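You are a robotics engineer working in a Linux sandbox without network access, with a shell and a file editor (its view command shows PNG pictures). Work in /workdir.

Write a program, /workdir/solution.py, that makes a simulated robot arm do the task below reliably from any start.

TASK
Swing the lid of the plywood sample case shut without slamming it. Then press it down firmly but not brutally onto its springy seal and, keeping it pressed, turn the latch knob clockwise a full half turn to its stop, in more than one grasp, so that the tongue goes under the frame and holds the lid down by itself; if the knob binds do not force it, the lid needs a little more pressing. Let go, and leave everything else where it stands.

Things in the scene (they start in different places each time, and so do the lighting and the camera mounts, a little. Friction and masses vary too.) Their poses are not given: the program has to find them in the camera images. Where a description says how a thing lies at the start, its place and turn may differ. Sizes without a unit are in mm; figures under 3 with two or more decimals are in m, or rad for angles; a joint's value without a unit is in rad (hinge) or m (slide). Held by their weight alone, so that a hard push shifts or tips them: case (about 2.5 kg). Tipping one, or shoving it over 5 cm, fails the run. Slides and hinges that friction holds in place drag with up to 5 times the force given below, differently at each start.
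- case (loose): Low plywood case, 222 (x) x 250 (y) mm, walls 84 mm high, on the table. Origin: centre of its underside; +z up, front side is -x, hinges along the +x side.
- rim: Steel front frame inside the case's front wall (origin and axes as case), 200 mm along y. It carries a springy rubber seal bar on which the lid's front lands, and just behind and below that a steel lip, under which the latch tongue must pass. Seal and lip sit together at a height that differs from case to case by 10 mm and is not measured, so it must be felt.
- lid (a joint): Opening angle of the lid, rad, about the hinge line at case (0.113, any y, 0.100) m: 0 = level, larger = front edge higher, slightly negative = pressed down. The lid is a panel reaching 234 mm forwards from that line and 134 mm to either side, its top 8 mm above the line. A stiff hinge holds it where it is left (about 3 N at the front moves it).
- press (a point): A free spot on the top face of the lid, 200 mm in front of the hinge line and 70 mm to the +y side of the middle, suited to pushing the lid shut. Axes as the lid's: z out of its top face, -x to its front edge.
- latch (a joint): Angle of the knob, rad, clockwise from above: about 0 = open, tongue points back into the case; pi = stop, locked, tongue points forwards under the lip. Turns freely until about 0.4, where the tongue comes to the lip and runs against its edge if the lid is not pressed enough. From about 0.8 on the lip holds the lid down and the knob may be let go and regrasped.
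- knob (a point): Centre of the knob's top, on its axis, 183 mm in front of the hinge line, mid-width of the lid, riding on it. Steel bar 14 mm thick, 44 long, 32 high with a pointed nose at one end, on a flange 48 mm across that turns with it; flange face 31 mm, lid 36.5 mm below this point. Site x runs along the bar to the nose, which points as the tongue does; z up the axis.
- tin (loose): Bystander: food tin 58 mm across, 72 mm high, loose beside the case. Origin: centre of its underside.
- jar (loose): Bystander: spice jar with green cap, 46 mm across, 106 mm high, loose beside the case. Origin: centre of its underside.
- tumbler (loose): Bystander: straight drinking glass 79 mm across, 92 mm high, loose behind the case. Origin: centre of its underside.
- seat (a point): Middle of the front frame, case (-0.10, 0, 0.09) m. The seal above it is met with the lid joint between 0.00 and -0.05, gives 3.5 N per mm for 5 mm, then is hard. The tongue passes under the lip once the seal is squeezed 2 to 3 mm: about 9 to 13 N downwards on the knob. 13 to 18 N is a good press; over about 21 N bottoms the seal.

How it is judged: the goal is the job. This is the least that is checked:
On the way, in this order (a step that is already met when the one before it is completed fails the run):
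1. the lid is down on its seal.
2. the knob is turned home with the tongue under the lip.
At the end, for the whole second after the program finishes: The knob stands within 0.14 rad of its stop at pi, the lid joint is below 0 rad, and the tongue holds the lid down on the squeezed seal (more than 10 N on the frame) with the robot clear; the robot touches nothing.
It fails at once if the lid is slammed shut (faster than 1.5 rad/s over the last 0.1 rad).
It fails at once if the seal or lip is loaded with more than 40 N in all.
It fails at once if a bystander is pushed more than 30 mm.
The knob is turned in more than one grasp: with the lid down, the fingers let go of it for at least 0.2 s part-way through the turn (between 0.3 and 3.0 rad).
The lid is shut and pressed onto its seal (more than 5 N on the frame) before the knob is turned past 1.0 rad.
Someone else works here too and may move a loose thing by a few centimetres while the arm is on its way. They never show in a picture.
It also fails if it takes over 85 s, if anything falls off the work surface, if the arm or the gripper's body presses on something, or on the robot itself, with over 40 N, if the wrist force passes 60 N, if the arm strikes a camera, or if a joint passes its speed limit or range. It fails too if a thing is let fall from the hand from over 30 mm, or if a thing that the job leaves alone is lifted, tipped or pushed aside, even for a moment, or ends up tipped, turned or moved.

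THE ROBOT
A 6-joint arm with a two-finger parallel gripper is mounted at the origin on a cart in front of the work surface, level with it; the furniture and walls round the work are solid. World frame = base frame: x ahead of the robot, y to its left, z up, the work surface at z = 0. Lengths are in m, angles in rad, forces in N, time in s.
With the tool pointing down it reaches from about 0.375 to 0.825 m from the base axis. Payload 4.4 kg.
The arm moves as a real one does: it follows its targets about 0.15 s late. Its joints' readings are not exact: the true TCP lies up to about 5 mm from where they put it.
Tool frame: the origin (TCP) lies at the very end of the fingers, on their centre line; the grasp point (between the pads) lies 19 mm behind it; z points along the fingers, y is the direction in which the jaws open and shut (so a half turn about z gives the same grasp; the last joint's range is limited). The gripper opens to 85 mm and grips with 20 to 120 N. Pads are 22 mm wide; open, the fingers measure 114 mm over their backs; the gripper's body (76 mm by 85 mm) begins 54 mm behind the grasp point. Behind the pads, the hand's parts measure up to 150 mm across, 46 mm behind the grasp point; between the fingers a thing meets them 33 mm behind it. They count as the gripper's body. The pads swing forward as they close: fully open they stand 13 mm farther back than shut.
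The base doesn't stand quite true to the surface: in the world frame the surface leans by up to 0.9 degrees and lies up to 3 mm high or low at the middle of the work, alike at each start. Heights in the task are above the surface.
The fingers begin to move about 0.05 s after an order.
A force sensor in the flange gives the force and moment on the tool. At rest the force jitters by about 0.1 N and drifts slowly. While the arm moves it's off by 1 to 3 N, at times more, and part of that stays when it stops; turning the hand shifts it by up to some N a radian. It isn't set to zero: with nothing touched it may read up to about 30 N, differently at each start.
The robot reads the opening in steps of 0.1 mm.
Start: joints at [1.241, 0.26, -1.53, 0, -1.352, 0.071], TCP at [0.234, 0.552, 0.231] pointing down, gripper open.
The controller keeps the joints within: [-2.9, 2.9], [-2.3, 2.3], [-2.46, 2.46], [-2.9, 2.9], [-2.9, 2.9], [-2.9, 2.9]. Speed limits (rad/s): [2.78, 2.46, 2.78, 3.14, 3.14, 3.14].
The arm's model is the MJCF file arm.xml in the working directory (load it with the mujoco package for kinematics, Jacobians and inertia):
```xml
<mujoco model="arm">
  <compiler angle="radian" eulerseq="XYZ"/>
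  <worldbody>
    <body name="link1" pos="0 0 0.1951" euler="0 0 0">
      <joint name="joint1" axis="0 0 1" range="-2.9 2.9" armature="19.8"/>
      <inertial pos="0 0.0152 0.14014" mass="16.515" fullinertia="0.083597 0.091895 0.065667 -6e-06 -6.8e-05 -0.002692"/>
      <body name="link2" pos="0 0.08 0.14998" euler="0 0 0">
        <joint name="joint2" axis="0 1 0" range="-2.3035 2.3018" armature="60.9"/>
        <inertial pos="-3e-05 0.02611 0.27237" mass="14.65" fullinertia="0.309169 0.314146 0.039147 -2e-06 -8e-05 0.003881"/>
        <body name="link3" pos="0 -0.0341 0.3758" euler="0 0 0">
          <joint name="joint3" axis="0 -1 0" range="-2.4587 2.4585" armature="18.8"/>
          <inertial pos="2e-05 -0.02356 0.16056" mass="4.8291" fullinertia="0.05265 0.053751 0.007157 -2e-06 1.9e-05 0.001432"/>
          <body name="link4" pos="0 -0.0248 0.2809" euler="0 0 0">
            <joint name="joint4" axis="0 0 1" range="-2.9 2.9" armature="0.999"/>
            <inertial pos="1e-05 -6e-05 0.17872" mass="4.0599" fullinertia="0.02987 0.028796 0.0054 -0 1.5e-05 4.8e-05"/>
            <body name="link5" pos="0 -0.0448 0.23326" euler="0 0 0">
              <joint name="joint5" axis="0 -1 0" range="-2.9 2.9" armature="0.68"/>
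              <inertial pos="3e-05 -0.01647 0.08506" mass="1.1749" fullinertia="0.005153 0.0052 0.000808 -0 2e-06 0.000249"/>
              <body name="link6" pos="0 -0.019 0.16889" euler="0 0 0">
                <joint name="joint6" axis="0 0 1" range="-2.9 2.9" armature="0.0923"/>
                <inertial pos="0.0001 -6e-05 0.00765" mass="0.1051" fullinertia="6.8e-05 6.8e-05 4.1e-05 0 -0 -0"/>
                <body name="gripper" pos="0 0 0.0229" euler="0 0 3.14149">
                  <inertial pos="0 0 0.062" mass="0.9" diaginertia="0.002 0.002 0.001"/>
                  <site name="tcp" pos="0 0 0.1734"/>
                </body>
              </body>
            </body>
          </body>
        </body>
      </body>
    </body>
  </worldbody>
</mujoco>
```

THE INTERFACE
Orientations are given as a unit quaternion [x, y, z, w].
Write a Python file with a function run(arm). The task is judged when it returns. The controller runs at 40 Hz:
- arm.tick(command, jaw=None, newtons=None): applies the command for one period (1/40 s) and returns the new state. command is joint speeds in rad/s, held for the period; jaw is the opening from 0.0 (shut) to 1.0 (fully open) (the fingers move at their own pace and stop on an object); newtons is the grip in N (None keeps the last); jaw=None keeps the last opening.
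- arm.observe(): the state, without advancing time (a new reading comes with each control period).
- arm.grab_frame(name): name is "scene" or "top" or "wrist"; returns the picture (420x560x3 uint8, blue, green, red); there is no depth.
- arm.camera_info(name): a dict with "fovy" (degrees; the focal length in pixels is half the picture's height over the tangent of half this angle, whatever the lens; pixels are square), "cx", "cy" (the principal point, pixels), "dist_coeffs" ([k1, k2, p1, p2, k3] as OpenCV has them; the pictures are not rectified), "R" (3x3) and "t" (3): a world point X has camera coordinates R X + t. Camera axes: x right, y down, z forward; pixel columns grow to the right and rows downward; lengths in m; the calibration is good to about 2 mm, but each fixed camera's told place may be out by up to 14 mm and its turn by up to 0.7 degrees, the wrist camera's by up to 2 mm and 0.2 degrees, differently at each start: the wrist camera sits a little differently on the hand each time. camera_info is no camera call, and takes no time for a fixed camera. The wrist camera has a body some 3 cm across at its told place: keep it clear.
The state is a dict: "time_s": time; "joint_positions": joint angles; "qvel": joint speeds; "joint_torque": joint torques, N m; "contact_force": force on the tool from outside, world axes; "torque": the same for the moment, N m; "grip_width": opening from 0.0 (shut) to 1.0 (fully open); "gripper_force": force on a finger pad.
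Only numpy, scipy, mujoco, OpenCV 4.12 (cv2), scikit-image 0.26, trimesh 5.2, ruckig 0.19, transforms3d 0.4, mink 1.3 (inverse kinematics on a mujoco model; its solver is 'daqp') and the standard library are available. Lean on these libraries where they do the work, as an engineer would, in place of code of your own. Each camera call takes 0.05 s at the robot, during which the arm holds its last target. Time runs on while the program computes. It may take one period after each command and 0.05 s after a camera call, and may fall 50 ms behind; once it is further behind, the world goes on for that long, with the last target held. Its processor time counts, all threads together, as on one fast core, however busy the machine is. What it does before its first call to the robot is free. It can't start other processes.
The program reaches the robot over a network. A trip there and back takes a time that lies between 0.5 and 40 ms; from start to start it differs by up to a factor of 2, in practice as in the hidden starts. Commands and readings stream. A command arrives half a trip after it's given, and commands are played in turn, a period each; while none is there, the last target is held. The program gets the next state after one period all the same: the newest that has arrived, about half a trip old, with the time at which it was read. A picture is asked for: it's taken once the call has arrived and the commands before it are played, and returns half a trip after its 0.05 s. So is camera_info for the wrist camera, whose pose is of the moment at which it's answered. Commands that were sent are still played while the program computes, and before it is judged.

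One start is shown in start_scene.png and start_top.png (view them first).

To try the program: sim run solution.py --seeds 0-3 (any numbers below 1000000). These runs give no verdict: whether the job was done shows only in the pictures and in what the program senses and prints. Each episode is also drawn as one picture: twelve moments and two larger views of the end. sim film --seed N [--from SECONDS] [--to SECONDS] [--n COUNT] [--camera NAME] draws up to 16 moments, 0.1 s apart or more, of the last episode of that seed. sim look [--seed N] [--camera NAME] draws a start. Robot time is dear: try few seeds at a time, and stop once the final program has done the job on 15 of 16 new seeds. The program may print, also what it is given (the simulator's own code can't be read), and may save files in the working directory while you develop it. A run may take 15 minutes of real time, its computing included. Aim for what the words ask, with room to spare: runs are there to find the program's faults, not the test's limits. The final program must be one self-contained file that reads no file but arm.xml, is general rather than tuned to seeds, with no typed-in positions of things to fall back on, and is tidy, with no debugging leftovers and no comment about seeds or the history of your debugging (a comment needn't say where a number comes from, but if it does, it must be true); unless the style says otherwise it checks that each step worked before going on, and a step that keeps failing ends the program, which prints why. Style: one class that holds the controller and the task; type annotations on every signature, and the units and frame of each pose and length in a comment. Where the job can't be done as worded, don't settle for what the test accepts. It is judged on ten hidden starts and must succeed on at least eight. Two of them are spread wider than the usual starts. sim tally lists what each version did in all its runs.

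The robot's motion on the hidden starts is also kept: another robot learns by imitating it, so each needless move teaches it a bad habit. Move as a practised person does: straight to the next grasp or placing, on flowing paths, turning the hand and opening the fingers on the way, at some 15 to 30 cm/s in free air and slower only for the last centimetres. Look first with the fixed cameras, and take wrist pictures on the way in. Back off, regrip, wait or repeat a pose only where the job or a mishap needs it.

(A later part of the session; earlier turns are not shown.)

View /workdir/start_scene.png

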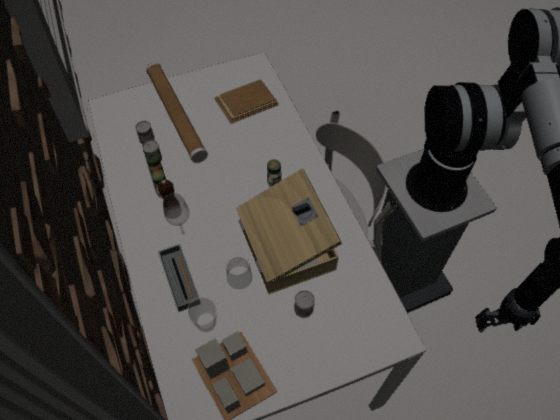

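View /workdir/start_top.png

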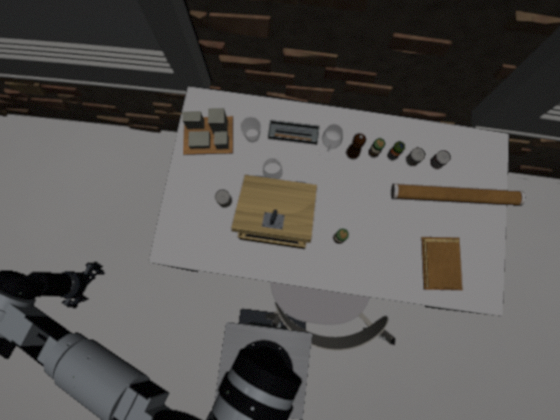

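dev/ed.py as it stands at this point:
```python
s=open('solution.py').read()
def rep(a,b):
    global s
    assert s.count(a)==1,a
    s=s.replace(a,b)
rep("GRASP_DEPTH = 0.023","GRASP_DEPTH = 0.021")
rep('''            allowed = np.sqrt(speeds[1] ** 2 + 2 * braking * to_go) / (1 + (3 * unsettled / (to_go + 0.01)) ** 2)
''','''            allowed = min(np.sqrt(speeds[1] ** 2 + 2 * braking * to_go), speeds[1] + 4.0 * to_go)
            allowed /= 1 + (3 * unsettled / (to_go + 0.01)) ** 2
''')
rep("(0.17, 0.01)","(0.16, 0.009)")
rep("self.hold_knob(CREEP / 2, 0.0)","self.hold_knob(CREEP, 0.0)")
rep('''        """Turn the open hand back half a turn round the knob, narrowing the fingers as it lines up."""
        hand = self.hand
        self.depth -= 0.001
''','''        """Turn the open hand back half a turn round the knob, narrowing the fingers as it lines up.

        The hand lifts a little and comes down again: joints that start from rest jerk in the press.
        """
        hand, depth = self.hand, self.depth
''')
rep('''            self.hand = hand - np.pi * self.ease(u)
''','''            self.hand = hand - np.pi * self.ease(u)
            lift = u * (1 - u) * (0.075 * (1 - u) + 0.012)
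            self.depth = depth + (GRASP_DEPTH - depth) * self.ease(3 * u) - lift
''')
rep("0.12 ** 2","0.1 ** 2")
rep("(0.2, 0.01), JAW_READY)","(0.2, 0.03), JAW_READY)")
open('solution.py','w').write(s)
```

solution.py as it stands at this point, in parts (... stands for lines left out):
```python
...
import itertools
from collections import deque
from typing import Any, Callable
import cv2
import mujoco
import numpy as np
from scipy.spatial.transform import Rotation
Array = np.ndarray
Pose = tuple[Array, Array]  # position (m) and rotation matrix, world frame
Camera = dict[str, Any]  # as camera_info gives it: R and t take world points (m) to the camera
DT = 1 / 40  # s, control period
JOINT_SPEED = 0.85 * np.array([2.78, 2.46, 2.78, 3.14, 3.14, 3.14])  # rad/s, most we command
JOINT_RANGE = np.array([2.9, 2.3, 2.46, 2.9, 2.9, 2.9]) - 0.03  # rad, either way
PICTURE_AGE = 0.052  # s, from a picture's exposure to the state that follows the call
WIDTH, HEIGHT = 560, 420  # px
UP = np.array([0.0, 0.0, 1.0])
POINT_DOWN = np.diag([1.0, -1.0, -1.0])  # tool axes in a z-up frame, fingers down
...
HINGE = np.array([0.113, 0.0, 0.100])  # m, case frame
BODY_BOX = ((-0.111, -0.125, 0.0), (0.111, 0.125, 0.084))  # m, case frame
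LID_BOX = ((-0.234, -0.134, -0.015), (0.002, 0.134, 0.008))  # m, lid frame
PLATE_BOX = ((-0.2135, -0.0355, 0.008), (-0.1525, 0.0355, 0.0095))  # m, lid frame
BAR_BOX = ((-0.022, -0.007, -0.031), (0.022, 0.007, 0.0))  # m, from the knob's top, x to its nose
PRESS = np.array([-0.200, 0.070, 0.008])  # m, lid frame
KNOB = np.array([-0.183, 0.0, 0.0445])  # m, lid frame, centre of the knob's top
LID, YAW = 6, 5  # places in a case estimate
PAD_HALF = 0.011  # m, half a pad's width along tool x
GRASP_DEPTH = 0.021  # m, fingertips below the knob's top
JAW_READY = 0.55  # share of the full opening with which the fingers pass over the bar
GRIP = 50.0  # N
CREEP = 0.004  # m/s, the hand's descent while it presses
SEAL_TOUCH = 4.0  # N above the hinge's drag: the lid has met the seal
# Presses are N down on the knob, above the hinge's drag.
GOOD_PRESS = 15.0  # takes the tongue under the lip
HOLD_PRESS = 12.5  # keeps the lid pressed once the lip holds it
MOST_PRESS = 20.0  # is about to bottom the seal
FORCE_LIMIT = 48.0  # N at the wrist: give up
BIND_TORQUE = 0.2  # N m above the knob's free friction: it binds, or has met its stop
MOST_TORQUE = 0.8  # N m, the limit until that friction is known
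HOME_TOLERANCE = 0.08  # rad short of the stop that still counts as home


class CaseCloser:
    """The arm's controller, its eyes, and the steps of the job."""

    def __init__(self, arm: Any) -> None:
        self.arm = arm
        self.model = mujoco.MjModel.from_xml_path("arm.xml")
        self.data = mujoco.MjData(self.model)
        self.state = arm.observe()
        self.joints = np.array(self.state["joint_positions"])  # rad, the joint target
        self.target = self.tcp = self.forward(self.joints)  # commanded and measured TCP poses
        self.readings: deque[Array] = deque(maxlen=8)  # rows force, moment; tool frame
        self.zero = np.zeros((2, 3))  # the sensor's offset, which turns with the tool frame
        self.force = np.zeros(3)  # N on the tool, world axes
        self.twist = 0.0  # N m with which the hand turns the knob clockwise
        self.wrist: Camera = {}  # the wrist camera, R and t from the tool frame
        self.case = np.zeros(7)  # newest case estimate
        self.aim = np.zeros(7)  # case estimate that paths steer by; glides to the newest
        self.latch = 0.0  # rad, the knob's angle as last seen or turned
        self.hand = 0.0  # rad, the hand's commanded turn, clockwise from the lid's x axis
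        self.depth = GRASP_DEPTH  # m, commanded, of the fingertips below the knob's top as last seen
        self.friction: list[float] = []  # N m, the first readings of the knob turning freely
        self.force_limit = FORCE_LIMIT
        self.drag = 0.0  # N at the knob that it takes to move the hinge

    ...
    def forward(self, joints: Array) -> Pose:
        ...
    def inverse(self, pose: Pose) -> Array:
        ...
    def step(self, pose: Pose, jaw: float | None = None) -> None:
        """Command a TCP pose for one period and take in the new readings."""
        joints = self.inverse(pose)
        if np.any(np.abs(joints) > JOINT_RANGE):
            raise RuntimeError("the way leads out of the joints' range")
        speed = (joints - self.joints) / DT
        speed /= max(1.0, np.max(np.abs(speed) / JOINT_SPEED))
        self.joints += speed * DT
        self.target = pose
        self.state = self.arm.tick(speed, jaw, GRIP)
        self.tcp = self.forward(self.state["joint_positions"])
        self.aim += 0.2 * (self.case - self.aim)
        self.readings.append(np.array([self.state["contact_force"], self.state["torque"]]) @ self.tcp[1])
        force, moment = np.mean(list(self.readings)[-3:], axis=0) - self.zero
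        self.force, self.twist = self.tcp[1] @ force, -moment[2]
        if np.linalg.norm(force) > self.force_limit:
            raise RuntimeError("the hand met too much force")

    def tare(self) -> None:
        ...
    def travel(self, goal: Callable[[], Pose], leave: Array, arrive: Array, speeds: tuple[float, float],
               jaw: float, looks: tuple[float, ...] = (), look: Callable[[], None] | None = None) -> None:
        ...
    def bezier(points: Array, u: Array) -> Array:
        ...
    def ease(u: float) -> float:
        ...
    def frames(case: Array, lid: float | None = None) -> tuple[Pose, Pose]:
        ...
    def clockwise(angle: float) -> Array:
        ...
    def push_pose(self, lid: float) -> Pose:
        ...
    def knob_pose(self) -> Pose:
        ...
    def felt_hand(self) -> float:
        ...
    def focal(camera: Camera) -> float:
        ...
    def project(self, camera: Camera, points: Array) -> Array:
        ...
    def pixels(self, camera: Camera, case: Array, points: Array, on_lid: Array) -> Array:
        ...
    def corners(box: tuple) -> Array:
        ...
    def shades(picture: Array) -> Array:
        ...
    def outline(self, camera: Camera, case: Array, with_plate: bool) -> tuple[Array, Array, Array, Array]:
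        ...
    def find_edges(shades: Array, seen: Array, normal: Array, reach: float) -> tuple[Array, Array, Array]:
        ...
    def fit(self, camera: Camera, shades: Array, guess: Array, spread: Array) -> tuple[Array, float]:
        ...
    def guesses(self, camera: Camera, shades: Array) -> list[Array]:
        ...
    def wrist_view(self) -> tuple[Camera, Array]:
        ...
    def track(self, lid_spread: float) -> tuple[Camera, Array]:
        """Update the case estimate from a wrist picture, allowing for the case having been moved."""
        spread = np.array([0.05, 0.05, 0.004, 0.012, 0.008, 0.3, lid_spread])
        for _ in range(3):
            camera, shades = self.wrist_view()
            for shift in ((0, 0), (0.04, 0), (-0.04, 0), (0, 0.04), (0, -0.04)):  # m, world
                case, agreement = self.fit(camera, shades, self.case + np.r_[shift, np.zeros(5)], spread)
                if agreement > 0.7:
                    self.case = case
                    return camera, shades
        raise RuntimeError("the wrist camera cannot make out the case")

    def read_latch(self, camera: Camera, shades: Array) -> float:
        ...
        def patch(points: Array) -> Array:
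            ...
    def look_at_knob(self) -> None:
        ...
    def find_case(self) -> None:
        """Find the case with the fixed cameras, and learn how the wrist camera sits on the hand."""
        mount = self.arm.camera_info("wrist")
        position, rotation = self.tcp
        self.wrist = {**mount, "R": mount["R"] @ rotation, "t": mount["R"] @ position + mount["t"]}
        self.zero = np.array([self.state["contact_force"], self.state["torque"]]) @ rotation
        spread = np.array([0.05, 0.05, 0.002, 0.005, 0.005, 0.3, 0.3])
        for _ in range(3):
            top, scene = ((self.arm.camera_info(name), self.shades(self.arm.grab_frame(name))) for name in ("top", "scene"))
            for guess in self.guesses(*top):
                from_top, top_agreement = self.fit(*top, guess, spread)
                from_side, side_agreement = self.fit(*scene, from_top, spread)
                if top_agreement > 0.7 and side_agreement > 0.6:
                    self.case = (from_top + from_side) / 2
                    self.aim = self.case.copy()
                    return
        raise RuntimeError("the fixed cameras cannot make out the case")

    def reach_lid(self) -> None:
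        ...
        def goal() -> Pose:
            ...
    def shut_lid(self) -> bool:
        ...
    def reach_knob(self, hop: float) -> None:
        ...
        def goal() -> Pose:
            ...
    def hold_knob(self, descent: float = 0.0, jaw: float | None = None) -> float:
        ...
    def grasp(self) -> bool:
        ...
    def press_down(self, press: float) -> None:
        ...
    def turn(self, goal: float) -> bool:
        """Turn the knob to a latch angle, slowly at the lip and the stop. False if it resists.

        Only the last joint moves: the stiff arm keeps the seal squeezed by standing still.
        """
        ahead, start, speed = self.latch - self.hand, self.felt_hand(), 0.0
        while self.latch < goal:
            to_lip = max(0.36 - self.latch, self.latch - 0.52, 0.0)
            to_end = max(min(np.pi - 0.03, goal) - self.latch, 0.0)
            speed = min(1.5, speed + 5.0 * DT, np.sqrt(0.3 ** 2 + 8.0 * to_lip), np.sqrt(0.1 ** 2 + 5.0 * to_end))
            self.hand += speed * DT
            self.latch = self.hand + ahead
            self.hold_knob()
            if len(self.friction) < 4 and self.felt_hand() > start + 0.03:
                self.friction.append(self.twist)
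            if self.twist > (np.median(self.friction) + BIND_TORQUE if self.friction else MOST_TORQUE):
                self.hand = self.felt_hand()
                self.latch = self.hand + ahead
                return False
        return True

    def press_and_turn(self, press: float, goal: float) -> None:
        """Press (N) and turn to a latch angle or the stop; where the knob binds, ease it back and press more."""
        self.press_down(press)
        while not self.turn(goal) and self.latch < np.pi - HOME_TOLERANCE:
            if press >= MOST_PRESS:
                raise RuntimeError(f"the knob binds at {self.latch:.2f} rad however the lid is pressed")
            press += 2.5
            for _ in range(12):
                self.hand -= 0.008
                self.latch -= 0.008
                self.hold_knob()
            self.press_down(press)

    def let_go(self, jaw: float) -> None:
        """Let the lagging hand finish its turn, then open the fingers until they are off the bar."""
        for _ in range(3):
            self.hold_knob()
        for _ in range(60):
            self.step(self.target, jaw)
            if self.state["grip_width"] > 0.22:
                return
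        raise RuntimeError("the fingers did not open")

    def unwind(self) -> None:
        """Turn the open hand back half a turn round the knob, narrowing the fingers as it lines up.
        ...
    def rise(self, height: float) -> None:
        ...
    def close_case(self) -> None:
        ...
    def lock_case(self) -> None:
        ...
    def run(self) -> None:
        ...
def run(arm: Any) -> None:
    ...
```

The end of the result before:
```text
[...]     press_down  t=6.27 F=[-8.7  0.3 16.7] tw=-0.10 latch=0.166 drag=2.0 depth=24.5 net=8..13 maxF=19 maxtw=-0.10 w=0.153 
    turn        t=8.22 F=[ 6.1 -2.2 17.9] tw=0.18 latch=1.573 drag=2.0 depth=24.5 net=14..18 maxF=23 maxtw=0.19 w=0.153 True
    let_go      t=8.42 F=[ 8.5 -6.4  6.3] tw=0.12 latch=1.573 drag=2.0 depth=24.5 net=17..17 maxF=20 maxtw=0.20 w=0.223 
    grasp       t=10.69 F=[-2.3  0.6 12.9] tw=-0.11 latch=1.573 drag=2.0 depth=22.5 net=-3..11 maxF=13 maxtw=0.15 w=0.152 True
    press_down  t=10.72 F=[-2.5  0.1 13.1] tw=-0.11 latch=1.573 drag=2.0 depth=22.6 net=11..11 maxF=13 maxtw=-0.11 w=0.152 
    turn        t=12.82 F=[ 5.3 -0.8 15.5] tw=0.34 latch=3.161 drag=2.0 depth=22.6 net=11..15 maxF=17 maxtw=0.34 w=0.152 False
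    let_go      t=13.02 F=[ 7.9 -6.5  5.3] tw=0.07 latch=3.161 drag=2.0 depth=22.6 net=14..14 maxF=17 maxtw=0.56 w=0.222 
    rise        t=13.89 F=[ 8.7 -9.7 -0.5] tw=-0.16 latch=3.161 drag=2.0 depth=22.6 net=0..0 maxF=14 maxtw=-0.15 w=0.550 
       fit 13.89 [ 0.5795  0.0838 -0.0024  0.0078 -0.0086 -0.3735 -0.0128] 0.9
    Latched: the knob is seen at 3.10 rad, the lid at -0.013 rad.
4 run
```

```bash
cd /workdir; cat > dev/t5.py <<'E'
import sys,glob,pickle,numpy as np
np.set_printoptions(precision=2,suppress=True,linewidth=200,floatmode='fixed')
for f in sorted(glob.glob('dev/r_*'))[-4:]:
  L=pickle.load(open(f,'rb'));T=L['t'];print(f,T[-1]['aim'][:2])
  for i in range(2,len(T)-2,9):
    r=T[i];s=r['s']
    if r['ph'] in('reach_lid','unwind','turn','rise') :
        W=np.mean([np.array([x['s']['contact_force'],x['s']['torque']])@x['R'] for x in T[i-2:i+3]],0);Ww=W@r['R'].T
        if r['ph']=='reach_lid' and i%18>8:continue
        print(f"{s['time_s']:.2f} {r['ph'][:5]:5s} h{r['hand']:.2f} q6 {s['joint_positions'][5]:.2f} tool",W[0],W[1],'world',Ww[0],Ww[1],'tau6 %.2f'%np.mean([x['s']['joint_torque'][5] for x in T[i-2:i+3]]))
E
python dev/t5.py
```

```text
dev/r_1799218176.258.pkl [0.57 0.00]
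0.28 reach h-1.21 q6 0.07 tool [ 8.84 -8.21 -1.26] [ 0.21  0.24 -0.07] world [-4.11 11.34  1.25] [0.30 0.10 0.07] tau6 -0.02
0.72 reach h-1.20 q6 0.03 tool [ 8.72 -9.54 -1.49] [ 0.27  0.25 -0.05] world [-5.19 11.84  1.49] [0.34 0.15 0.05] tau6 -0.72
1.18 reach h-1.06 q6 0.01 tool [ 7.80 -8.82 -1.99] [0.24 0.17 0.01] world [-2.98 11.38  2.08] [ 0.27  0.11 -0.01] tau6 0.55
1.62 reach h-0.77 q6 0.06 tool [  3.35 -10.17  -1.69] [0.27 0.08 0.11] world [-3.84  9.99  1.70] [ 0.26  0.10 -0.11] tau6 0.76
2.17 reach h-0.28 q6 0.16 tool [ 0.88 -8.67 -0.88] [0.19 0.00 0.20] world [-1.47  8.59  0.89] [ 0.18  0.05 -0.20] tau6 0.66
2.71 reach h0.00 q6 0.15 tool [-1.37 -7.17 -1.60] [ 0.11 -0.10  0.22] world [-1.76  7.08  1.63] [ 0.11  0.10 -0.22] tau6 -0.68
7.76 turn  h0.10 q6 0.12 tool [ -9.97 -13.17 -21.95] [ 1.29 -1.56  0.19] world [-10.45  13.42  21.57] [ 1.37  1.50 -0.10] tau6 0.97
7.98 turn  h0.22 q6 0.24 tool [-11.37  -6.97 -22.80] [ 0.27 -1.61  0.11] world [-11.25   8.52  22.33] [ 0.54  1.54 -0.07] tau6 1.03
8.21 turn  h0.36 q6 0.38 tool [-11.03  -1.14 -21.31] [-0.73 -1.34  0.11] world [-11.27   4.23  20.79] [-0.28  1.50 -0.11] tau6 0.79
8.43 turn  h0.43 q6 0.46 tool [-12.29   0.22 -20.23] [-0.91 -1.48  0.12] world [-12.53   4.20  19.63] [-0.28  1.71 -0.12] tau6 0.89
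8.66 turn  h0.50 q6 0.52 tool [-11.93   3.97 -20.49] [-1.61 -1.35  0.12] world [-13.54   1.44  19.81] [-0.85  1.92 -0.15] tau6 0.97
8.88 turn  h0.63 q6 0.65 tool [-11.79   7.15 -21.43] [-1.92 -1.27  0.08] world [-14.89   0.23  20.67] [-0.92  2.11 -0.11] tau6 1.33
9.11 turn  h0.91 q6 0.93 tool [ -7.62  12.75 -22.92] [-2.58 -0.42  0.03] world [-15.81  -2.81  22.09] [-1.37  2.22 -0.08] tau6 1.22
9.33 turn  h1.23 q6 1.25 tool [ -4.23  15.53 -21.57] [-2.67  0.11 -0.05] world [-17.08  -2.23  20.68] [-1.13  2.43  0.01] tau6 0.95
9.56 turn  h1.46 q6 1.48 tool [ -2.50  18.38 -22.04] [-2.92  0.37 -0.08] world [-19.67  -0.69  21.03] [-0.84  2.82  0.06] tau6 -0.14
9.78 turn  h1.37 q6 1.39 tool [ -4.25  14.92 -20.69] [-2.25  0.11  0.14] world [-16.57   0.26  19.85] [-0.65  2.15 -0.15] tau6 -0.77
10.23 turn  h1.30 q6 1.33 tool [ -6.70  14.11 -26.58] [-2.20 -0.30  0.17] world [-16.87   1.71  25.75] [-0.39  2.19 -0.17] tau6 -0.80
10.46 turn  h1.33 q6 1.35 tool [ -7.27  18.39 -39.28] [-2.90 -0.39 -0.07] world [-21.72   1.30  38.22] [-0.47  2.88  0.07] tau6 1.26
10.91 rise  h1.39 q6 1.41 tool [-4.38  4.68 -1.94] [-0.23 -0.17  0.02] world [-5.67  3.16  1.66] [ 0.12  0.26 -0.01] tau6 -0.62
11.13 rise  h1.38 q6 1.40 tool [-4.10  3.48 -1.08] [-0.18 -0.16  0.03] world [-4.41  3.14  0.91] [ 0.12  0.21 -0.03] tau6 -0.71
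11.36 rise  h1.38 q6 1.40 tool [-4.71  4.30 -1.14] [-0.19 -0.17  0.03] world [-5.35  3.52  0.97] [ 0.12  0.22 -0.03] tau6 -0.56
11.58 rise  h1.38 q6 1.40 tool [-4.31  3.87 -2.00] [-0.19 -0.16  0.03] world [-4.91  3.23  1.76] [ 0.11  0.22 -0.03] tau6 -0.44
dev/r_1799218179.538.pkl [0.58 0.08]
0.25 reach h-1.55 q6 0.07 tool [-6.44  5.33 -0.87] [-0.12 -0.14 -0.00] world [ 2.39 -8.01  0.87] [-0.17 -0.05  0.00] tau6 -0.06
0.70 reach h-1.51 q6 0.05 tool [-6.19  4.15 -0.52] [-0.08 -0.11 -0.00] world [ 1.13 -7.37  0.51] [-0.13 -0.02  0.00] tau6 -0.36
1.15 reach h-1.23 q6 0.16 tool [-3.98  7.64 -0.55] [-0.16 -0.10  0.04] world [ 2.80 -8.15  0.50] [-0.18 -0.05 -0.04] tau6 0.86
1.60 reach h-0.73 q6 0.42 tool [-1.69 10.58 -0.90] [-0.23 -0.02  0.09] world [  1.56 -10.60   0.89] [-0.22 -0.05 -0.09] tau6 0.87
2.12 reach h-0.10 q6 0.73 tool [ 4.64 10.21 -0.43] [-0.23  0.10  0.14] world [  1.62 -11.09   0.41] [-0.25 -0.04 -0.14] tau6 0.56
6.34 turn  h0.17 q6 0.82 tool [ -1.78  11.53 -20.67] [-0.64 -1.19  0.23] world [-7.76 -9.12 20.50] [ 0.07  1.35 -0.22] tau6 0.72
6.57 turn  h0.24 q6 0.89 tool [ -1.98  10.90 -22.07] [-0.56 -1.41  0.04] world [-8.19 -7.96 21.90] [ 0.34  1.48 -0.02] tau6 1.12
6.79 turn  h0.36 q6 1.02 tool [ -2.12  10.41 -21.45] [-0.48 -1.59  0.04] world [-8.90 -6.43 21.27] [ 0.71  1.50 -0.01] tau6 0.82
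7.02 turn  h0.44 q6 1.10 tool [ -2.30  10.09 -21.56] [-0.46 -1.68  0.04] world [-9.23 -5.44 21.38] [ 0.90  1.49 -0.01] tau6 0.89
7.24 turn  h0.51 q6 1.16 tool [ -2.38   9.02 -21.80] [-0.44 -1.75  0.02] world [-8.80 -4.08 21.63] [1.06 1.46 0.00] tau6 0.97
7.47 turn  h0.63 q6 1.29 tool [ -1.77   8.85 -21.01] [-0.47 -1.81  0.02] world [-8.76 -3.39 20.85] [1.28 1.37 0.01] tau6 1.33
7.69 turn  h0.92 q6 1.57 tool [ -0.68   7.26 -20.26] [-0.61 -1.72 -0.00] world [-7.50 -1.51 20.13] [1.49 1.07 0.04] tau6 1.20
7.92 turn  h1.24 q6 1.90 tool [  2.71   5.80 -20.17] [-0.66 -1.23 -0.02] world [-6.24 -2.63 20.05] [1.25 0.61 0.04] tau6 0.93
8.14 turn  h1.47 q6 2.12 tool [  5.77   3.48 -18.82] [-0.44 -0.71 -0.03] world [-5.21 -4.78 18.70] [0.81 0.24 0.04] tau6 0.77
8.59 unwin h1.57 q6 2.23 tool [10.94 -1.98 -1.53] [0.05 0.27 0.08] world [ -2.14 -10.92   1.42] [-0.27  0.06 -0.08] tau6 -0.83
8.82 unwin h1.43 q6 2.09 tool [11.00 -0.72 -0.60] [0.01 0.26 0.09] world [ -1.79 -10.88   0.53] [-0.25  0.05 -0.09] tau6 -1.25
9.04 unwin h1.10 q6 1.76 tool [10.72  2.31 -0.49] [-0.06  0.26  0.12] world [ -1.23 -10.90   0.44] [-0.26  0.04 -0.13] tau6 -1.31
9.27 unwin h0.63 q6 1.29 tool [10.13  6.26  0.19] [-0.15  0.23  0.15] world [  0.13 -11.91  -0.23] [-0.27  0.01 -0.15] tau6 -1.30
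9.49 unwin h0.10 q6 0.75 tool [ 6.07  9.94 -0.43] [-0.22  0.14  0.15] world [  0.92 -11.61   0.39] [-0.26 -0.02 -0.15] tau6 -1.24
9.72 unwin h-0.45 q6 0.21 tool [ 1.48 10.91 -0.26] [-0.25  0.03  0.13] world [  2.33 -10.76   0.23] [-0.25 -0.05 -0.13] tau6 -1.12
9.94 unwin h-0.95 q6 -0.29 tool [-2.52  9.57 -0.96] [-0.20 -0.06  0.07] world [ 3.08 -9.41  0.94] [-0.20 -0.06 -0.07] tau6 -0.94
10.17 unwin h-1.33 q6 -0.67 tool [-5.47  6.57 -0.53] [-0.14 -0.12  0.02] world [ 2.20 -8.27  0.51] [-0.18 -0.04 -0.02] tau6 -0.70
10.84 turn  h-1.57 q6 -0.91 tool [ -7.89   4.03 -15.37] [ 0.10 -0.44  0.05] world [ 0.61 -8.90 15.33] [-0.37  0.25 -0.06] tau6 0.33
11.07 turn  h-1.46 q6 -0.80 tool [ -5.41   4.46 -15.69] [ 0.13 -0.08 -0.12] world [ 1.17 -6.96 15.67] [-0.01  0.15  0.12] tau6 1.42
11.29 turn  h-1.16 q6 -0.50 tool [ -4.22   3.18 -16.84] [ 0.84  0.07 -0.09] world [-0.99 -5.33 16.80] [0.64 0.55 0.10] tau6 1.19
11.52 turn  h-0.82 q6 -0.16 tool [ -2.66   0.83 -16.48] [ 1.64 -0.03 -0.05] world [-2.29 -2.00 16.44] [1.46 0.74 0.08] tau6 1.16
11.74 turn  h-0.49 q6 0.17 tool [ -1.33   5.93 -15.98] [ 0.83 -0.16 -0.02] world [-0.89 -6.13 15.93] [0.81 0.25 0.03] tau6 1.04
11.97 turn  h-0.21 q6 0.45 tool [  1.81   3.66 -15.42] [ 1.19 -0.10  0.01] world [ 0.97 -3.99 15.42] [ 1.20 -0.09  0.01] tau6 0.83
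12.19 turn  h-0.06 q6 0.60 tool [ -1.39   4.70 -16.67] [ 0.98 -0.95  0.03] world [-3.01 -4.15 16.60] [ 1.22  0.61 -0.00] tau6 0.70
12.42 turn  h-0.02 q6 0.64 tool [ -2.13   4.60 -16.69] [ 1.04 -0.97  0.02] world [-3.84 -3.68 16.61] [1.31 0.55 0.00] tau6 0.84
12.64 turn  h0.00 q6 0.66 tool [ -1.44   3.27 -16.55] [ 1.10 -0.95 -0.02] world [-2.80 -2.60 16.49] [1.37 0.48 0.05] tau6 0.88
13.09 rise  h0.02 q6 0.68 tool [ 5.38  9.80 -1.43] [-0.22  0.13  0.14] world [  1.20 -11.12   1.39] [-0.25 -0.03 -0.15] tau6 -0.69
13.32 rise  h0.02 q6 0.68 tool [ 6.33 10.22  0.32] [-0.22  0.14  0.15] world [  1.96 -11.86  -0.34] [-0.26 -0.04 -0.15] tau6 -0.71
13.54 rise  h0.02 q6 0.68 tool [ 5.84 10.37 -0.13] [-0.22  0.13  0.15] world [  1.45 -11.81   0.11] [-0.25 -0.03 -0.15] tau6 -0.67
13.77 rise  h0.02 q6 0.68 tool [ 5.87 10.26 -1.06] [-0.23  0.13  0.15] world [  1.50 -11.74   1.01] [-0.26 -0.03 -0.16] tau6 -0.65
dev/r_1799218181.967.pkl [ 0.60 -0.01]
0.25 reach h-1.10 q6 0.07 tool [-8.46  5.32  1.96] [-0.39 -0.47 -0.40] world [ 1.59 -9.86 -1.95] [-0.58 -0.18  0.40] tau6 -0.03
0.70 reach h-1.09 q6 0.03 tool [-7.88  5.41  2.25] [-0.40 -0.45 -0.41] world [ 1.74 -9.40 -2.24] [-0.57 -0.18  0.41] tau6 -0.71
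1.15 reach h-0.91 q6 0.01 tool [-6.78  7.20  0.80] [-0.54 -0.37 -0.40] world [ 2.12 -9.65 -0.87] [-0.62 -0.24  0.39] tau6 0.60
1.60 reach h-0.62 q6 0.05 tool [-3.11  9.56  2.17] [-0.67 -0.18 -0.35] world [ 3.58 -9.38 -2.21] [-0.64 -0.28  0.34] tau6 0.74
2.05 reach h-0.27 q6 0.11 tool [ 1.20 11.36  1.35] [-0.76  0.09 -0.22] world [  4.96 -10.29  -1.35] [-0.68 -0.35  0.22] tau6 0.69
2.67 reach h0.00 q6 0.11 tool [ 4.68 11.78  1.66] [-0.81  0.31 -0.13] world [  5.59 -11.37  -1.66] [-0.78 -0.37  0.12] tau6 -0.70
7.47 turn  h0.04 q6 -0.00 tool [ -7.23  10.07 -19.77] [-0.43 -1.73 -0.03] world [ -7.68 -10.55  19.34] [-0.49  1.71  0.03] tau6 0.70
7.70 turn  h0.13 q6 0.08 tool [ -5.54  16.70 -20.52] [-1.86 -1.52 -0.29] world [ -7.18 -16.66  20.04] [-1.80  1.60  0.23] tau6 1.36
7.92 turn  h0.32 q6 0.27 tool [  0.98  18.88 -17.00] [-2.44 -0.56 -0.19] world [ -4.19 -18.76  16.63] [-2.24  1.11  0.11] tau6 0.82
8.15 turn  h0.41 q6 0.36 tool [  3.25  18.78 -16.45] [-2.47 -0.21 -0.14] world [ -3.63 -19.00  16.11] [-2.28  0.99  0.06] tau6 0.98
8.38 turn  h0.48 q6 0.43 tool [  5.10  18.21 -15.84] [-2.42 -0.07 -0.08] world [ -2.98 -18.94  15.53] [-2.21  0.99 -0.00] tau6 0.99
8.60 turn  h0.56 q6 0.52 tool [  7.66  18.19 -15.70] [-2.60  0.37 -0.05] world [ -2.29 -19.84  15.40] [-2.48  0.87 -0.05] tau6 1.32
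8.82 turn  h0.79 q6 0.74 tool [ 11.53  16.15 -15.14] [-2.44  0.84  0.05] world [ -2.30 -19.93  14.83] [-2.40  0.94 -0.15] tau6 1.39
9.05 turn  h1.11 q6 1.06 tool [ 13.32  13.05 -14.31] [-2.20  1.00  0.20] world [ -4.90 -18.30  13.91] [-1.98  1.37 -0.27] tau6 1.15
9.28 turn  h1.39 q6 1.34 tool [ 14.74   9.59 -13.47] [-2.05  1.14  0.31] world [ -5.94 -16.89  13.04] [-1.63  1.69 -0.37] tau6 0.93
9.72 unwin h1.57 q6 1.52 tool [14.91 -3.80  1.62] [0.14 0.95 0.59] world [  5.08 -14.53  -1.56] [-0.91 -0.21 -0.63] tau6 0.60
9.95 unwin h1.52 q6 1.47 tool [15.16 -3.26  1.91] [0.11 0.99 0.60] world [  5.33 -14.57  -1.86] [-0.94 -0.24 -0.64] tau6 -1.18
10.18 unwin h1.28 q6 1.23 tool [15.28  0.22  2.02] [-0.11  0.99  0.51] world [  5.48 -14.27  -2.01] [-0.94 -0.26 -0.54] tau6 -1.29
10.40 unwin h0.87 q6 0.82 tool [12.47  5.06  2.27] [-0.41  0.83  0.32] world [  5.28 -12.38  -2.25] [-0.87 -0.30 -0.35] tau6 -1.32
10.62 unwin h0.36 q6 0.31 tool [8.39 9.42 2.61] [-0.68  0.56  0.07] world [  5.56 -11.33  -2.57] [-0.81 -0.36 -0.09] tau6 -1.28
10.85 unwin h-0.19 q6 -0.24 tool [ 1.41 11.10  1.89] [-0.74  0.10 -0.21] world [  4.41 -10.28  -1.87] [-0.69 -0.30  0.19] tau6 -1.18
11.07 unwin h-0.72 q6 -0.77 tool [-4.57  9.13  1.94] [-0.63 -0.27 -0.38] world [ 3.44 -9.61 -1.94] [-0.65 -0.27  0.36] tau6 -1.03
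11.30 unwin h-1.16 q6 -1.21 tool [-8.75  4.76  2.33] [-0.36 -0.52 -0.42] world [ 1.79 -9.79 -2.38] [-0.62 -0.18  0.39] tau6 -0.82
11.53 unwin h-1.46 q6 -1.51 tool [-10.47   0.72   1.79] [-0.09 -0.61 -0.37] world [  0.49 -10.47  -1.89] [-0.63 -0.07  0.35] tau6 -0.55
11.97 turn  h-1.57 q6 -1.61 tool [ -9.95  -5.93 -15.84] [ 1.05 -0.46 -0.43] world [ -5.75 -10.56  15.51] [-0.56  1.01  0.42] tau6 -0.62
12.20 turn  h-1.54 q6 -1.58 tool [ -9.93  -5.65 -17.84] [ 1.07 -0.47 -0.56] world [ -5.85 -10.39  17.51] [-0.54  1.04  0.55] tau6 1.37
12.43 turn  h-1.31 q6 -1.36 tool [-10.84  -8.80 -18.15] [ 2.12 -0.73 -0.64] world [-11.25  -9.33  17.62] [-0.37  2.21  0.65] tau6 1.37
12.65 turn  h-0.99 q6 -1.03 tool [-10.01  -5.27 -17.15] [ 1.87 -0.81 -0.66] world [-10.11  -6.40  16.70] [0.16 2.02 0.69] tau6 1.27
12.88 turn  h-0.65 q6 -0.69 tool [ -6.74  -2.00 -15.42] [ 1.59 -0.66 -0.60] world [-6.96 -3.16 15.13] [0.73 1.55 0.65] tau6 1.25
13.10 turn  h-0.33 q6 -0.38 tool [ -3.43  -0.54 -13.84] [ 1.45 -0.44 -0.52] world [-3.89 -1.03 13.69] [1.14 0.98 0.58] tau6 1.01
13.32 turn  h-0.12 q6 -0.17 tool [ -0.12   0.29 -12.87] [ 1.42 -0.19 -0.43] world [-0.56 -0.45 12.86] [1.34 0.46 0.49] tau6 0.85
13.55 turn  h-0.03 q6 -0.08 tool [  1.02   0.81 -12.29] [ 1.29 -0.07 -0.38] world [ 0.63 -0.82 12.32] [1.26 0.21 0.43] tau6 0.89
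13.78 turn  h-0.01 q6 -0.05 tool [  1.94   0.50 -12.16] [ 1.38 -0.02 -0.35] world [ 1.50 -0.46 12.23] [1.36 0.14 0.41] tau6 0.95
14.00 turn  h0.02 q6 -0.03 tool [  1.91   0.26 -13.21] [ 1.50 -0.06 -0.42] world [ 1.40 -0.28 13.27] [1.48 0.16 0.48] tau6 1.01
14.45 rise  h0.03 q6 -0.01 tool [ 3.99 11.21  1.82] [-0.76  0.26 -0.13] world [  4.59 -10.99  -1.77] [-0.75 -0.30  0.10] tau6 -0.70
14.68 rise  h0.03 q6 -0.01 tool [ 4.42 11.19  2.53] [-0.77  0.28 -0.12] world [  5.05 -10.93  -2.48] [-0.75 -0.32  0.10] tau6 -0.70
14.90 rise  h0.03 q6 -0.01 tool [ 4.10 11.56  2.23] [-0.76  0.26 -0.13] world [  4.74 -11.32  -2.22] [-0.75 -0.30  0.11] tau6 -0.42
15.12 rise  h0.03 q6 -0.01 tool [ 4.14 10.98  1.80] [-0.78  0.28 -0.13] world [  4.78 -10.73  -1.71] [-0.77 -0.32  0.09] tau6 0.11
dev/r_1799218182.190.pkl [0.60 0.09]
0.24 reach h-1.41 q6 0.07 tool [-5.25 -9.36  3.06] [ 0.30 -0.13  0.12] world [-10.67  -1.19  -3.05] [-0.00  0.33 -0.12] tau6 -0.06
0.69 reach h-1.39 q6 0.04 tool [-4.37 -9.65  3.29] [ 0.33 -0.09  0.11] world [-10.59   0.08  -3.30] [ 0.06  0.34 -0.11] tau6 -0.65
1.14 reach h-1.15 q6 0.11 tool [-6.17 -8.86  2.59] [ 0.28 -0.17  0.12] world [-10.73   1.06  -2.65] [ 0.05  0.33 -0.12] tau6 0.82
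1.59 reach h-0.73 q6 0.30 tool [-9.46 -5.83  3.36] [ 0.22 -0.25  0.12] world [-11.02   1.37  -3.40] [ 0.09  0.32 -0.12] tau6 0.84
2.12 reach h-0.13 q6 0.55 tool [-10.83  -3.14   1.67] [ 0.11 -0.30  0.10] world [-10.46   4.18  -1.71] [ 0.14  0.29 -0.10] tau6 0.63
2.64 reach h0.00 q6 0.55 tool [-10.42  -1.55   2.71] [ 0.07 -0.31  0.09] world [-9.85  3.69 -2.75] [ 0.13  0.29 -0.08] tau6 -0.70
7.44 turn  h0.04 q6 0.55 tool [-17.60   1.73 -15.60] [-0.57 -1.64  0.32] world [-18.28   2.65  14.66] [-0.13  1.73 -0.33] tau6 0.60
7.67 turn  h0.13 q6 0.64 tool [-16.27   7.47 -16.84] [-1.59 -1.18 -0.23] world [-18.69  -1.64  15.88] [-1.12  1.64  0.17] tau6 1.46
7.89 turn  h0.32 q6 0.83 tool [-13.05  11.61 -16.30] [-2.24 -0.61 -0.24] world [-17.95  -3.44  15.38] [-1.64  1.65  0.15] tau6 0.92
8.12 turn  h0.41 q6 0.92 tool [-11.24  13.49 -15.77] [-2.35 -0.33 -0.25] world [-17.77  -4.50  14.87] [-1.74  1.63  0.15] tau6 1.08
8.34 turn  h0.48 q6 0.99 tool [-10.71  13.77 -16.13] [-2.38 -0.17 -0.25] world [-17.83  -3.88  15.22] [-1.75  1.64  0.15] tau6 1.09
8.57 turn  h0.57 q6 1.07 tool [ -8.92  14.82 -15.85] [-2.38  0.03 -0.27] world [-17.54  -4.38  14.96] [-1.74  1.64  0.17] tau6 1.43
8.79 turn  h0.79 q6 1.30 tool [ -6.56  15.53 -15.54] [-2.32  0.33 -0.30] world [-17.40  -2.87  14.65] [-1.54  1.77  0.21] tau6 1.49
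9.02 turn  h1.12 q6 1.62 tool [ -3.50  16.20 -14.22] [-2.18  0.54 -0.35] world [-17.29  -0.55  13.33] [-1.08  1.99  0.29] tau6 1.28
9.24 turn  h1.39 q6 1.90 tool [ -0.83  16.84 -13.80] [-2.19  0.62 -0.37] world [-17.51   1.28  12.89] [-0.58  2.20  0.34] tau6 1.06
9.69 unwin h1.57 q6 2.08 tool [-2.54  4.66  2.20] [-0.17 -0.05 -0.03] world [-3.92  3.43 -2.42] [0.08 0.15 0.03] tau6 0.24
9.92 unwin h1.49 q6 2.00 tool [-2.89  5.27  2.42] [-0.18 -0.08 -0.02] world [-4.73  3.54 -2.66] [0.10 0.17 0.03] tau6 -1.22
10.14 unwin h1.22 q6 1.73 tool [-5.35  4.96  2.65] [-0.16 -0.15 -0.01] world [-5.55  4.58 -2.92] [0.12 0.18 0.02] tau6 -1.30
10.37 unwin h0.80 q6 1.30 tool [-7.77  3.50  3.44] [-0.11 -0.22  0.02] world [-6.97  4.66 -3.77] [ 0.13  0.22 -0.01] tau6 -1.31
10.59 unwin h0.28 q6 0.79 tool [-9.85  0.39  3.12] [ 0.01 -0.30  0.07] world [-8.76  4.22 -3.52] [ 0.15  0.26 -0.06] tau6 -1.27
10.82 unwin h-0.27 q6 0.23 tool [-10.11  -3.48   3.36] [ 0.14 -0.31  0.10] world [-10.17   2.78  -3.81] [ 0.13  0.32 -0.10] tau6 -1.16
11.04 unwin h-0.79 q6 -0.29 tool [-8.08 -7.39  2.75] [ 0.26 -0.25  0.12] world [-10.69   1.67  -3.24] [ 0.08  0.35 -0.12] tau6 -1.00
11.27 unwin h-1.22 q6 -0.71 tool [-6.07 -9.02  2.63] [ 0.32 -0.18  0.12] world [-10.73  -0.39  -3.14] [ 0.03  0.36 -0.12] tau6 -0.78
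11.49 unwin h-1.49 q6 -0.98 tool [-3.70 -9.28  2.63] [ 0.33 -0.10  0.11] world [-9.81 -0.92 -3.11] [ 0.00  0.35 -0.11] tau6 -0.50
11.94 turn  h-1.57 q6 -1.06 tool [ -8.41  -6.41 -14.69] [-0.25 -1.12  0.01] world [-8.75 -6.88 14.28] [-1.14 -0.01 -0.06] tau6 -0.52
12.17 turn  h-1.52 q6 -1.01 tool [ -6.81  -7.83 -15.62] [-0.08 -0.78 -0.18] world [-10.09  -4.57  15.14] [-0.78  0.12  0.14] tau6 1.54
12.39 turn  h-1.27 q6 -0.76 tool [ -8.67 -19.22 -17.69] [ 2.25 -0.69 -0.21] world [-21.88   1.83  16.60] [0.48 2.30 0.23] tau6 1.45
12.62 turn  h-0.94 q6 -0.43 tool [-16.24 -19.47 -18.30] [ 2.47 -1.79 -0.21] world [-25.99   3.69  17.00] [0.63 2.98 0.24] tau6 1.37
12.84 turn  h-0.60 q6 -0.09 tool [-16.63 -18.03 -15.93] [ 2.57 -1.54 -0.22] world [-23.05  10.30  14.76] [1.77 2.41 0.31] tau6 1.34
13.07 turn  h-0.29 q6 0.21 tool [-16.24 -16.17 -13.61] [ 2.63 -1.23 -0.24] world [-18.27  14.71  12.66] [2.50 1.46 0.36] tau6 1.09
13.29 turn  h-0.10 q6 0.41 tool [-14.98 -14.63 -12.31] [ 2.57 -0.91 -0.24] world [-13.97  16.15  11.58] [2.63 0.64 0.38] tau6 0.94
13.52 turn  h-0.03 q6 0.48 tool [-18.29 -11.88 -12.41] [ 2.23 -1.58 -0.24] world [-16.56  14.90  11.55] [2.46 1.17 0.37] tau6 1.02
13.74 turn  h-0.01 q6 0.50 tool [-17.61 -12.03 -12.06] [ 2.22 -1.43 -0.24] world [-15.47  15.31  11.25] [2.45 0.97 0.36] tau6 1.06
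13.97 turn  h0.02 q6 0.53 tool [-17.28 -12.66 -12.23] [ 2.42 -1.45 -0.25] world [-14.66  16.19  11.46] [2.66 0.89 0.39] tau6 1.06
14.42 rise  h0.03 q6 0.54 tool [-10.24  -1.54   2.33] [ 0.06 -0.33  0.08] world [-9.46  3.90 -2.82] [ 0.14  0.31 -0.07] tau6 -0.68
14.64 rise  h0.03 q6 0.54 tool [-10.68  -1.48   3.86] [ 0.05 -0.34  0.08] world [-9.89  3.90 -4.26] [ 0.14  0.32 -0.08] tau6 -0.71
14.87 rise  h0.03 q6 0.54 tool [-9.64 -1.42  3.12] [ 0.07 -0.31  0.08] world [-8.89  3.61 -3.55] [ 0.14  0.29 -0.08] tau6 -0.71
15.09 rise  h0.03 q6 0.54 tool [-10.04  -1.01   2.78] [ 0.05 -0.31  0.08] world [-9.36  3.31 -3.31] [ 0.12  0.29 -0.07] tau6 -0.71
```

```bash
cd /workdir; cat > dev/ed.py <<'E'
s=open('solution.py').read()
def rep(a,b):
    global s
    assert s.count(a)==1,a
    s=s.replace(a,b)
rep("# rows force, moment; tool frame","# rows force, moment; world axes")
rep("# the sensor's offset, which turns with the tool frame","# the sensor's offset, laid out as a reading")
rep('''self.state["torque"]]) @ self.tcp[1])
        force, moment = np.mean(list(self.readings)[-3:], axis=0) - self.zero
        self.force, self.twist = self.tcp[1] @ force, -moment[2]
        if np.linalg.norm(force) >''','''self.state["torque"]]))
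        self.force, moment = np.mean(list(self.readings)[-3:], axis=0) - self.zero
        self.twist = float(-moment @ self.tcp[1][:, 2])
        if np.linalg.norm(self.force) >''')
rep('''self.state["torque"]]) @ rotation''','''self.state["torque"]])''')
rep('''BIND_TORQUE = 0.2  # N m above the knob's free friction: it binds, or has met its stop
MOST_TORQUE = 0.8  # N m, the limit until that friction is known
''','''BIND_TORQUE = 0.2  # N m above the knob's running torque: it binds, or has met its stop
START_TORQUE = 0.6  # N m, the running torque assumed until the knob has begun to turn
TORQUE_DRIFT = 0.8  # N m per rad, the most the sensor's reading shifts as the hand turns
''')
rep('''        self.friction: list[float] = []  # N m, the first readings of the knob turning freely
''','''        self.running = START_TORQUE  # N m, the twist read while the knob turns freely
''')
rep('''        ahead, start, speed = self.latch - self.hand, self.felt_hand(), 0.0
''','''        ahead, speed = self.latch - self.hand, 0.0
        start = felt = self.felt_hand()
''')
rep('''            if len(self.friction) < 4 and self.felt_hand() > start + 0.03:
                self.friction.append(self.twist)
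            if self.twist > (np.median(self.friction) + BIND_TORQUE if self.friction else MOST_TORQUE):
                self.hand = self.felt_hand()
                self.latch = self.hand + ahead
''','''            before, felt = felt, self.felt_hand()
            if felt > start + 0.05:
                self.running = min(self.twist, self.running + TORQUE_DRIFT * abs(felt - before))
            if self.twist > self.running + BIND_TORQUE:
                self.hand, self.latch = felt, felt + ahead
''')
a=s.index("        self.press_down(press)\n        while not");b=s.index("    def let_go(")
s=s[:a]+'''        self.press_down(press)
        self.running = START_TORQUE
        for _ in range(5):
            if self.turn(goal) or self.latch > np.pi - HOME_TOLERANCE:
                return
            for _ in range(12):
                self.hand -= 0.008
                self.latch -= 0.008
                self.hold_knob()
            for _ in range(20):
                if self.hold_knob(CREEP / 3) > MOST_PRESS:
                    break
        raise RuntimeError(f"the knob binds at {self.latch:.2f} rad however the lid is pressed")

'''+s[b:]
rep("MOST_PRESS = 20.0  # is about to bottom the seal","MOST_PRESS = 19.0  # is about to bottom the seal")
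rep('''            for shift in ((0, 0), (0.04, 0), (-0.04, 0), (0, 0.04), (0, -0.04)):  # m, world
                case, agreement = self.fit(camera, shades, self.case + np.r_[shift, np.zeros(5)], spread)
                if agreement > 0.7:
                    self.case = case
                    return camera, shades
''','''            fits = []
            for shift in ((0, 0), (-0.035, 0), (0.035, 0), (0, 0.035), (0, -0.035)):  # m, world
                fits.append(self.fit(camera, shades, self.case + np.r_[shift, np.zeros(5)], spread))
                if fits[-1][1] > 0.8:
                    break
            case, agreement = max(fits, key=lambda fit: fit[1])
            if agreement > 0.65:
                self.case = case
                return camera, shades
''')
open('solution.py','w').write(s)
E
python dev/ed.py; cat > dev/t6.py <<'E'
import sys,glob,pickle,numpy as np,cv2,time
sys.path.insert(0,'.');import solution as S
np.set_printoptions(precision=3,suppress=True,linewidth=200)
C=S.CaseCloser.__new__(S.CaseCloser);rng=np.random.default_rng(0);res={}
for f in sorted(glob.glob('dev/r_*'))[-int(sys.argv[1]):]:
    L=pickle.load(open(f,'rb'))
    for k,(im,ph,cam,g,e) in enumerate([p for p in L['pics'] if len(p)>2][:3]):
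        sh=C.shades(im);C.wrist_view=lambda:(cam,sh);out=[]
        for j in range(10):
            a=rng.uniform(0,6.28);C.case=e+np.r_[.045*np.cos(a),.045*np.sin(a),0,0,0,rng.uniform(-.2,.2),rng.uniform(-.03,.03)*(k<2)]
            t=time.time()
            try:
                C.track(.2 if k<2 else .015)
                kn=lambda c:C.frames(c)[1][0]+C.frames(c)[1][1]@S.KNOB
                err=np.linalg.norm(kn(C.case)-kn(e))*1e3
            except RuntimeError:err=-1
            out.append(f'{err:.0f}/{(time.time()-t)*1e3:.0f}')
        print(k,*out)
E
python dev/t6.py 7
```

```text
0 1/24 1/20 1/20 1/22 1/21 1/23 1/25 1/19 1/21 1/21
1 0/24 0/23 0/24 0/23 0/24 0/24 0/28 0/24 0/23 0/23
2 0/24 0/22 0/23 0/24 0/26 0/23 0/43 0/21 0/21 0/40
0 1/24 1/22 1/23 1/22 1/24 1/88 1/46 1/23 3/24 1/23
1 0/24 0/22 0/20 0/22 0/22 0/22 0/23 0/24 0/23 0/22
2 0/46 0/24 0/47 0/46 0/23 0/23 0/48 0/45 0/45 0/43
0 1/22 1/21 1/25 4/25 4/26 4/25 1/25 1/26 1/23 1/28
1 0/25 0/23 0/24 0/23 0/22 0/24 0/24 0/65 0/20 0/23
2 0/20 0/22 0/23 0/39 0/41 0/24 0/24 0/23 0/23 0/24
0 0/46 0/22 0/23 0/22 0/22 1/20 1/23 0/21 0/24 0/24
1 0/28 0/24 0/23 0/23 0/25 0/24 0/23 0/23 0/23 0/26
2 0/49 0/26 0/25 0/26 0/25 0/43 0/22 0/25 0/23 0/22
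0 1/23 1/22 1/21 1/26 1/23 1/21 1/23 1/23 1/22 1/23
1 0/24 0/48 0/24 0/22 0/19 0/21 0/25 0/27 0/22 0/23
2 0/23 0/22 0/22 0/23 0/23 0/22 0/21 0/22 0/22 0/21
0 1/26 1/22 1/23 1/22 1/22 1/23 1/23 1/22 1/22 1/26
1 0/23 0/23 0/25 0/24 0/23 0/25 0/21 0/22 0/21 0/22
2 0/22 0/28 0/26 0/25 0/26 0/28 0/28 0/28 0/26 0/26
0 -1/337 1/84 -1/305 -1/293 1/41 1/38 2/40 -1/296 -1/297 -1/287
1 0/21 0/21 0/40 0/20 0/20 0/21 0/20 0/21 0/21 0/20
2 0/38 0/18 0/19 0/19 0/20 0/19 0/19 0/19 0/19 0/20
```

```bash
cd /workdir; cat > dev/t7.py <<'E'
import sys,glob,pickle,numpy as np,cv2
sys.path.insert(0,'.');import solution as S
C=S.CaseCloser.__new__(S.CaseCloser);rows=[]
for f in sorted(glob.glob('dev/r_*'))[-2:]:
    L=pickle.load(open(f,'rb'))
    im,ph,cam,g,e=[p for p in L['pics'] if len(p)>2][0];o=im.copy()
    for q in C.outline(cam,e,True)[2]:cv2.circle(o,tuple(np.round(q).astype(int)),1,(0,0,255),-1)
    rows.append(np.hstack([o,cv2.cvtColor((C.shades(im)[...,0]*255).astype(np.uint8),cv2.COLOR_GRAY2BGR)]))
cv2.imwrite('dev/o.png',np.vstack(rows))
E
python dev/t7.py
```

View /workdir/dev/o.png

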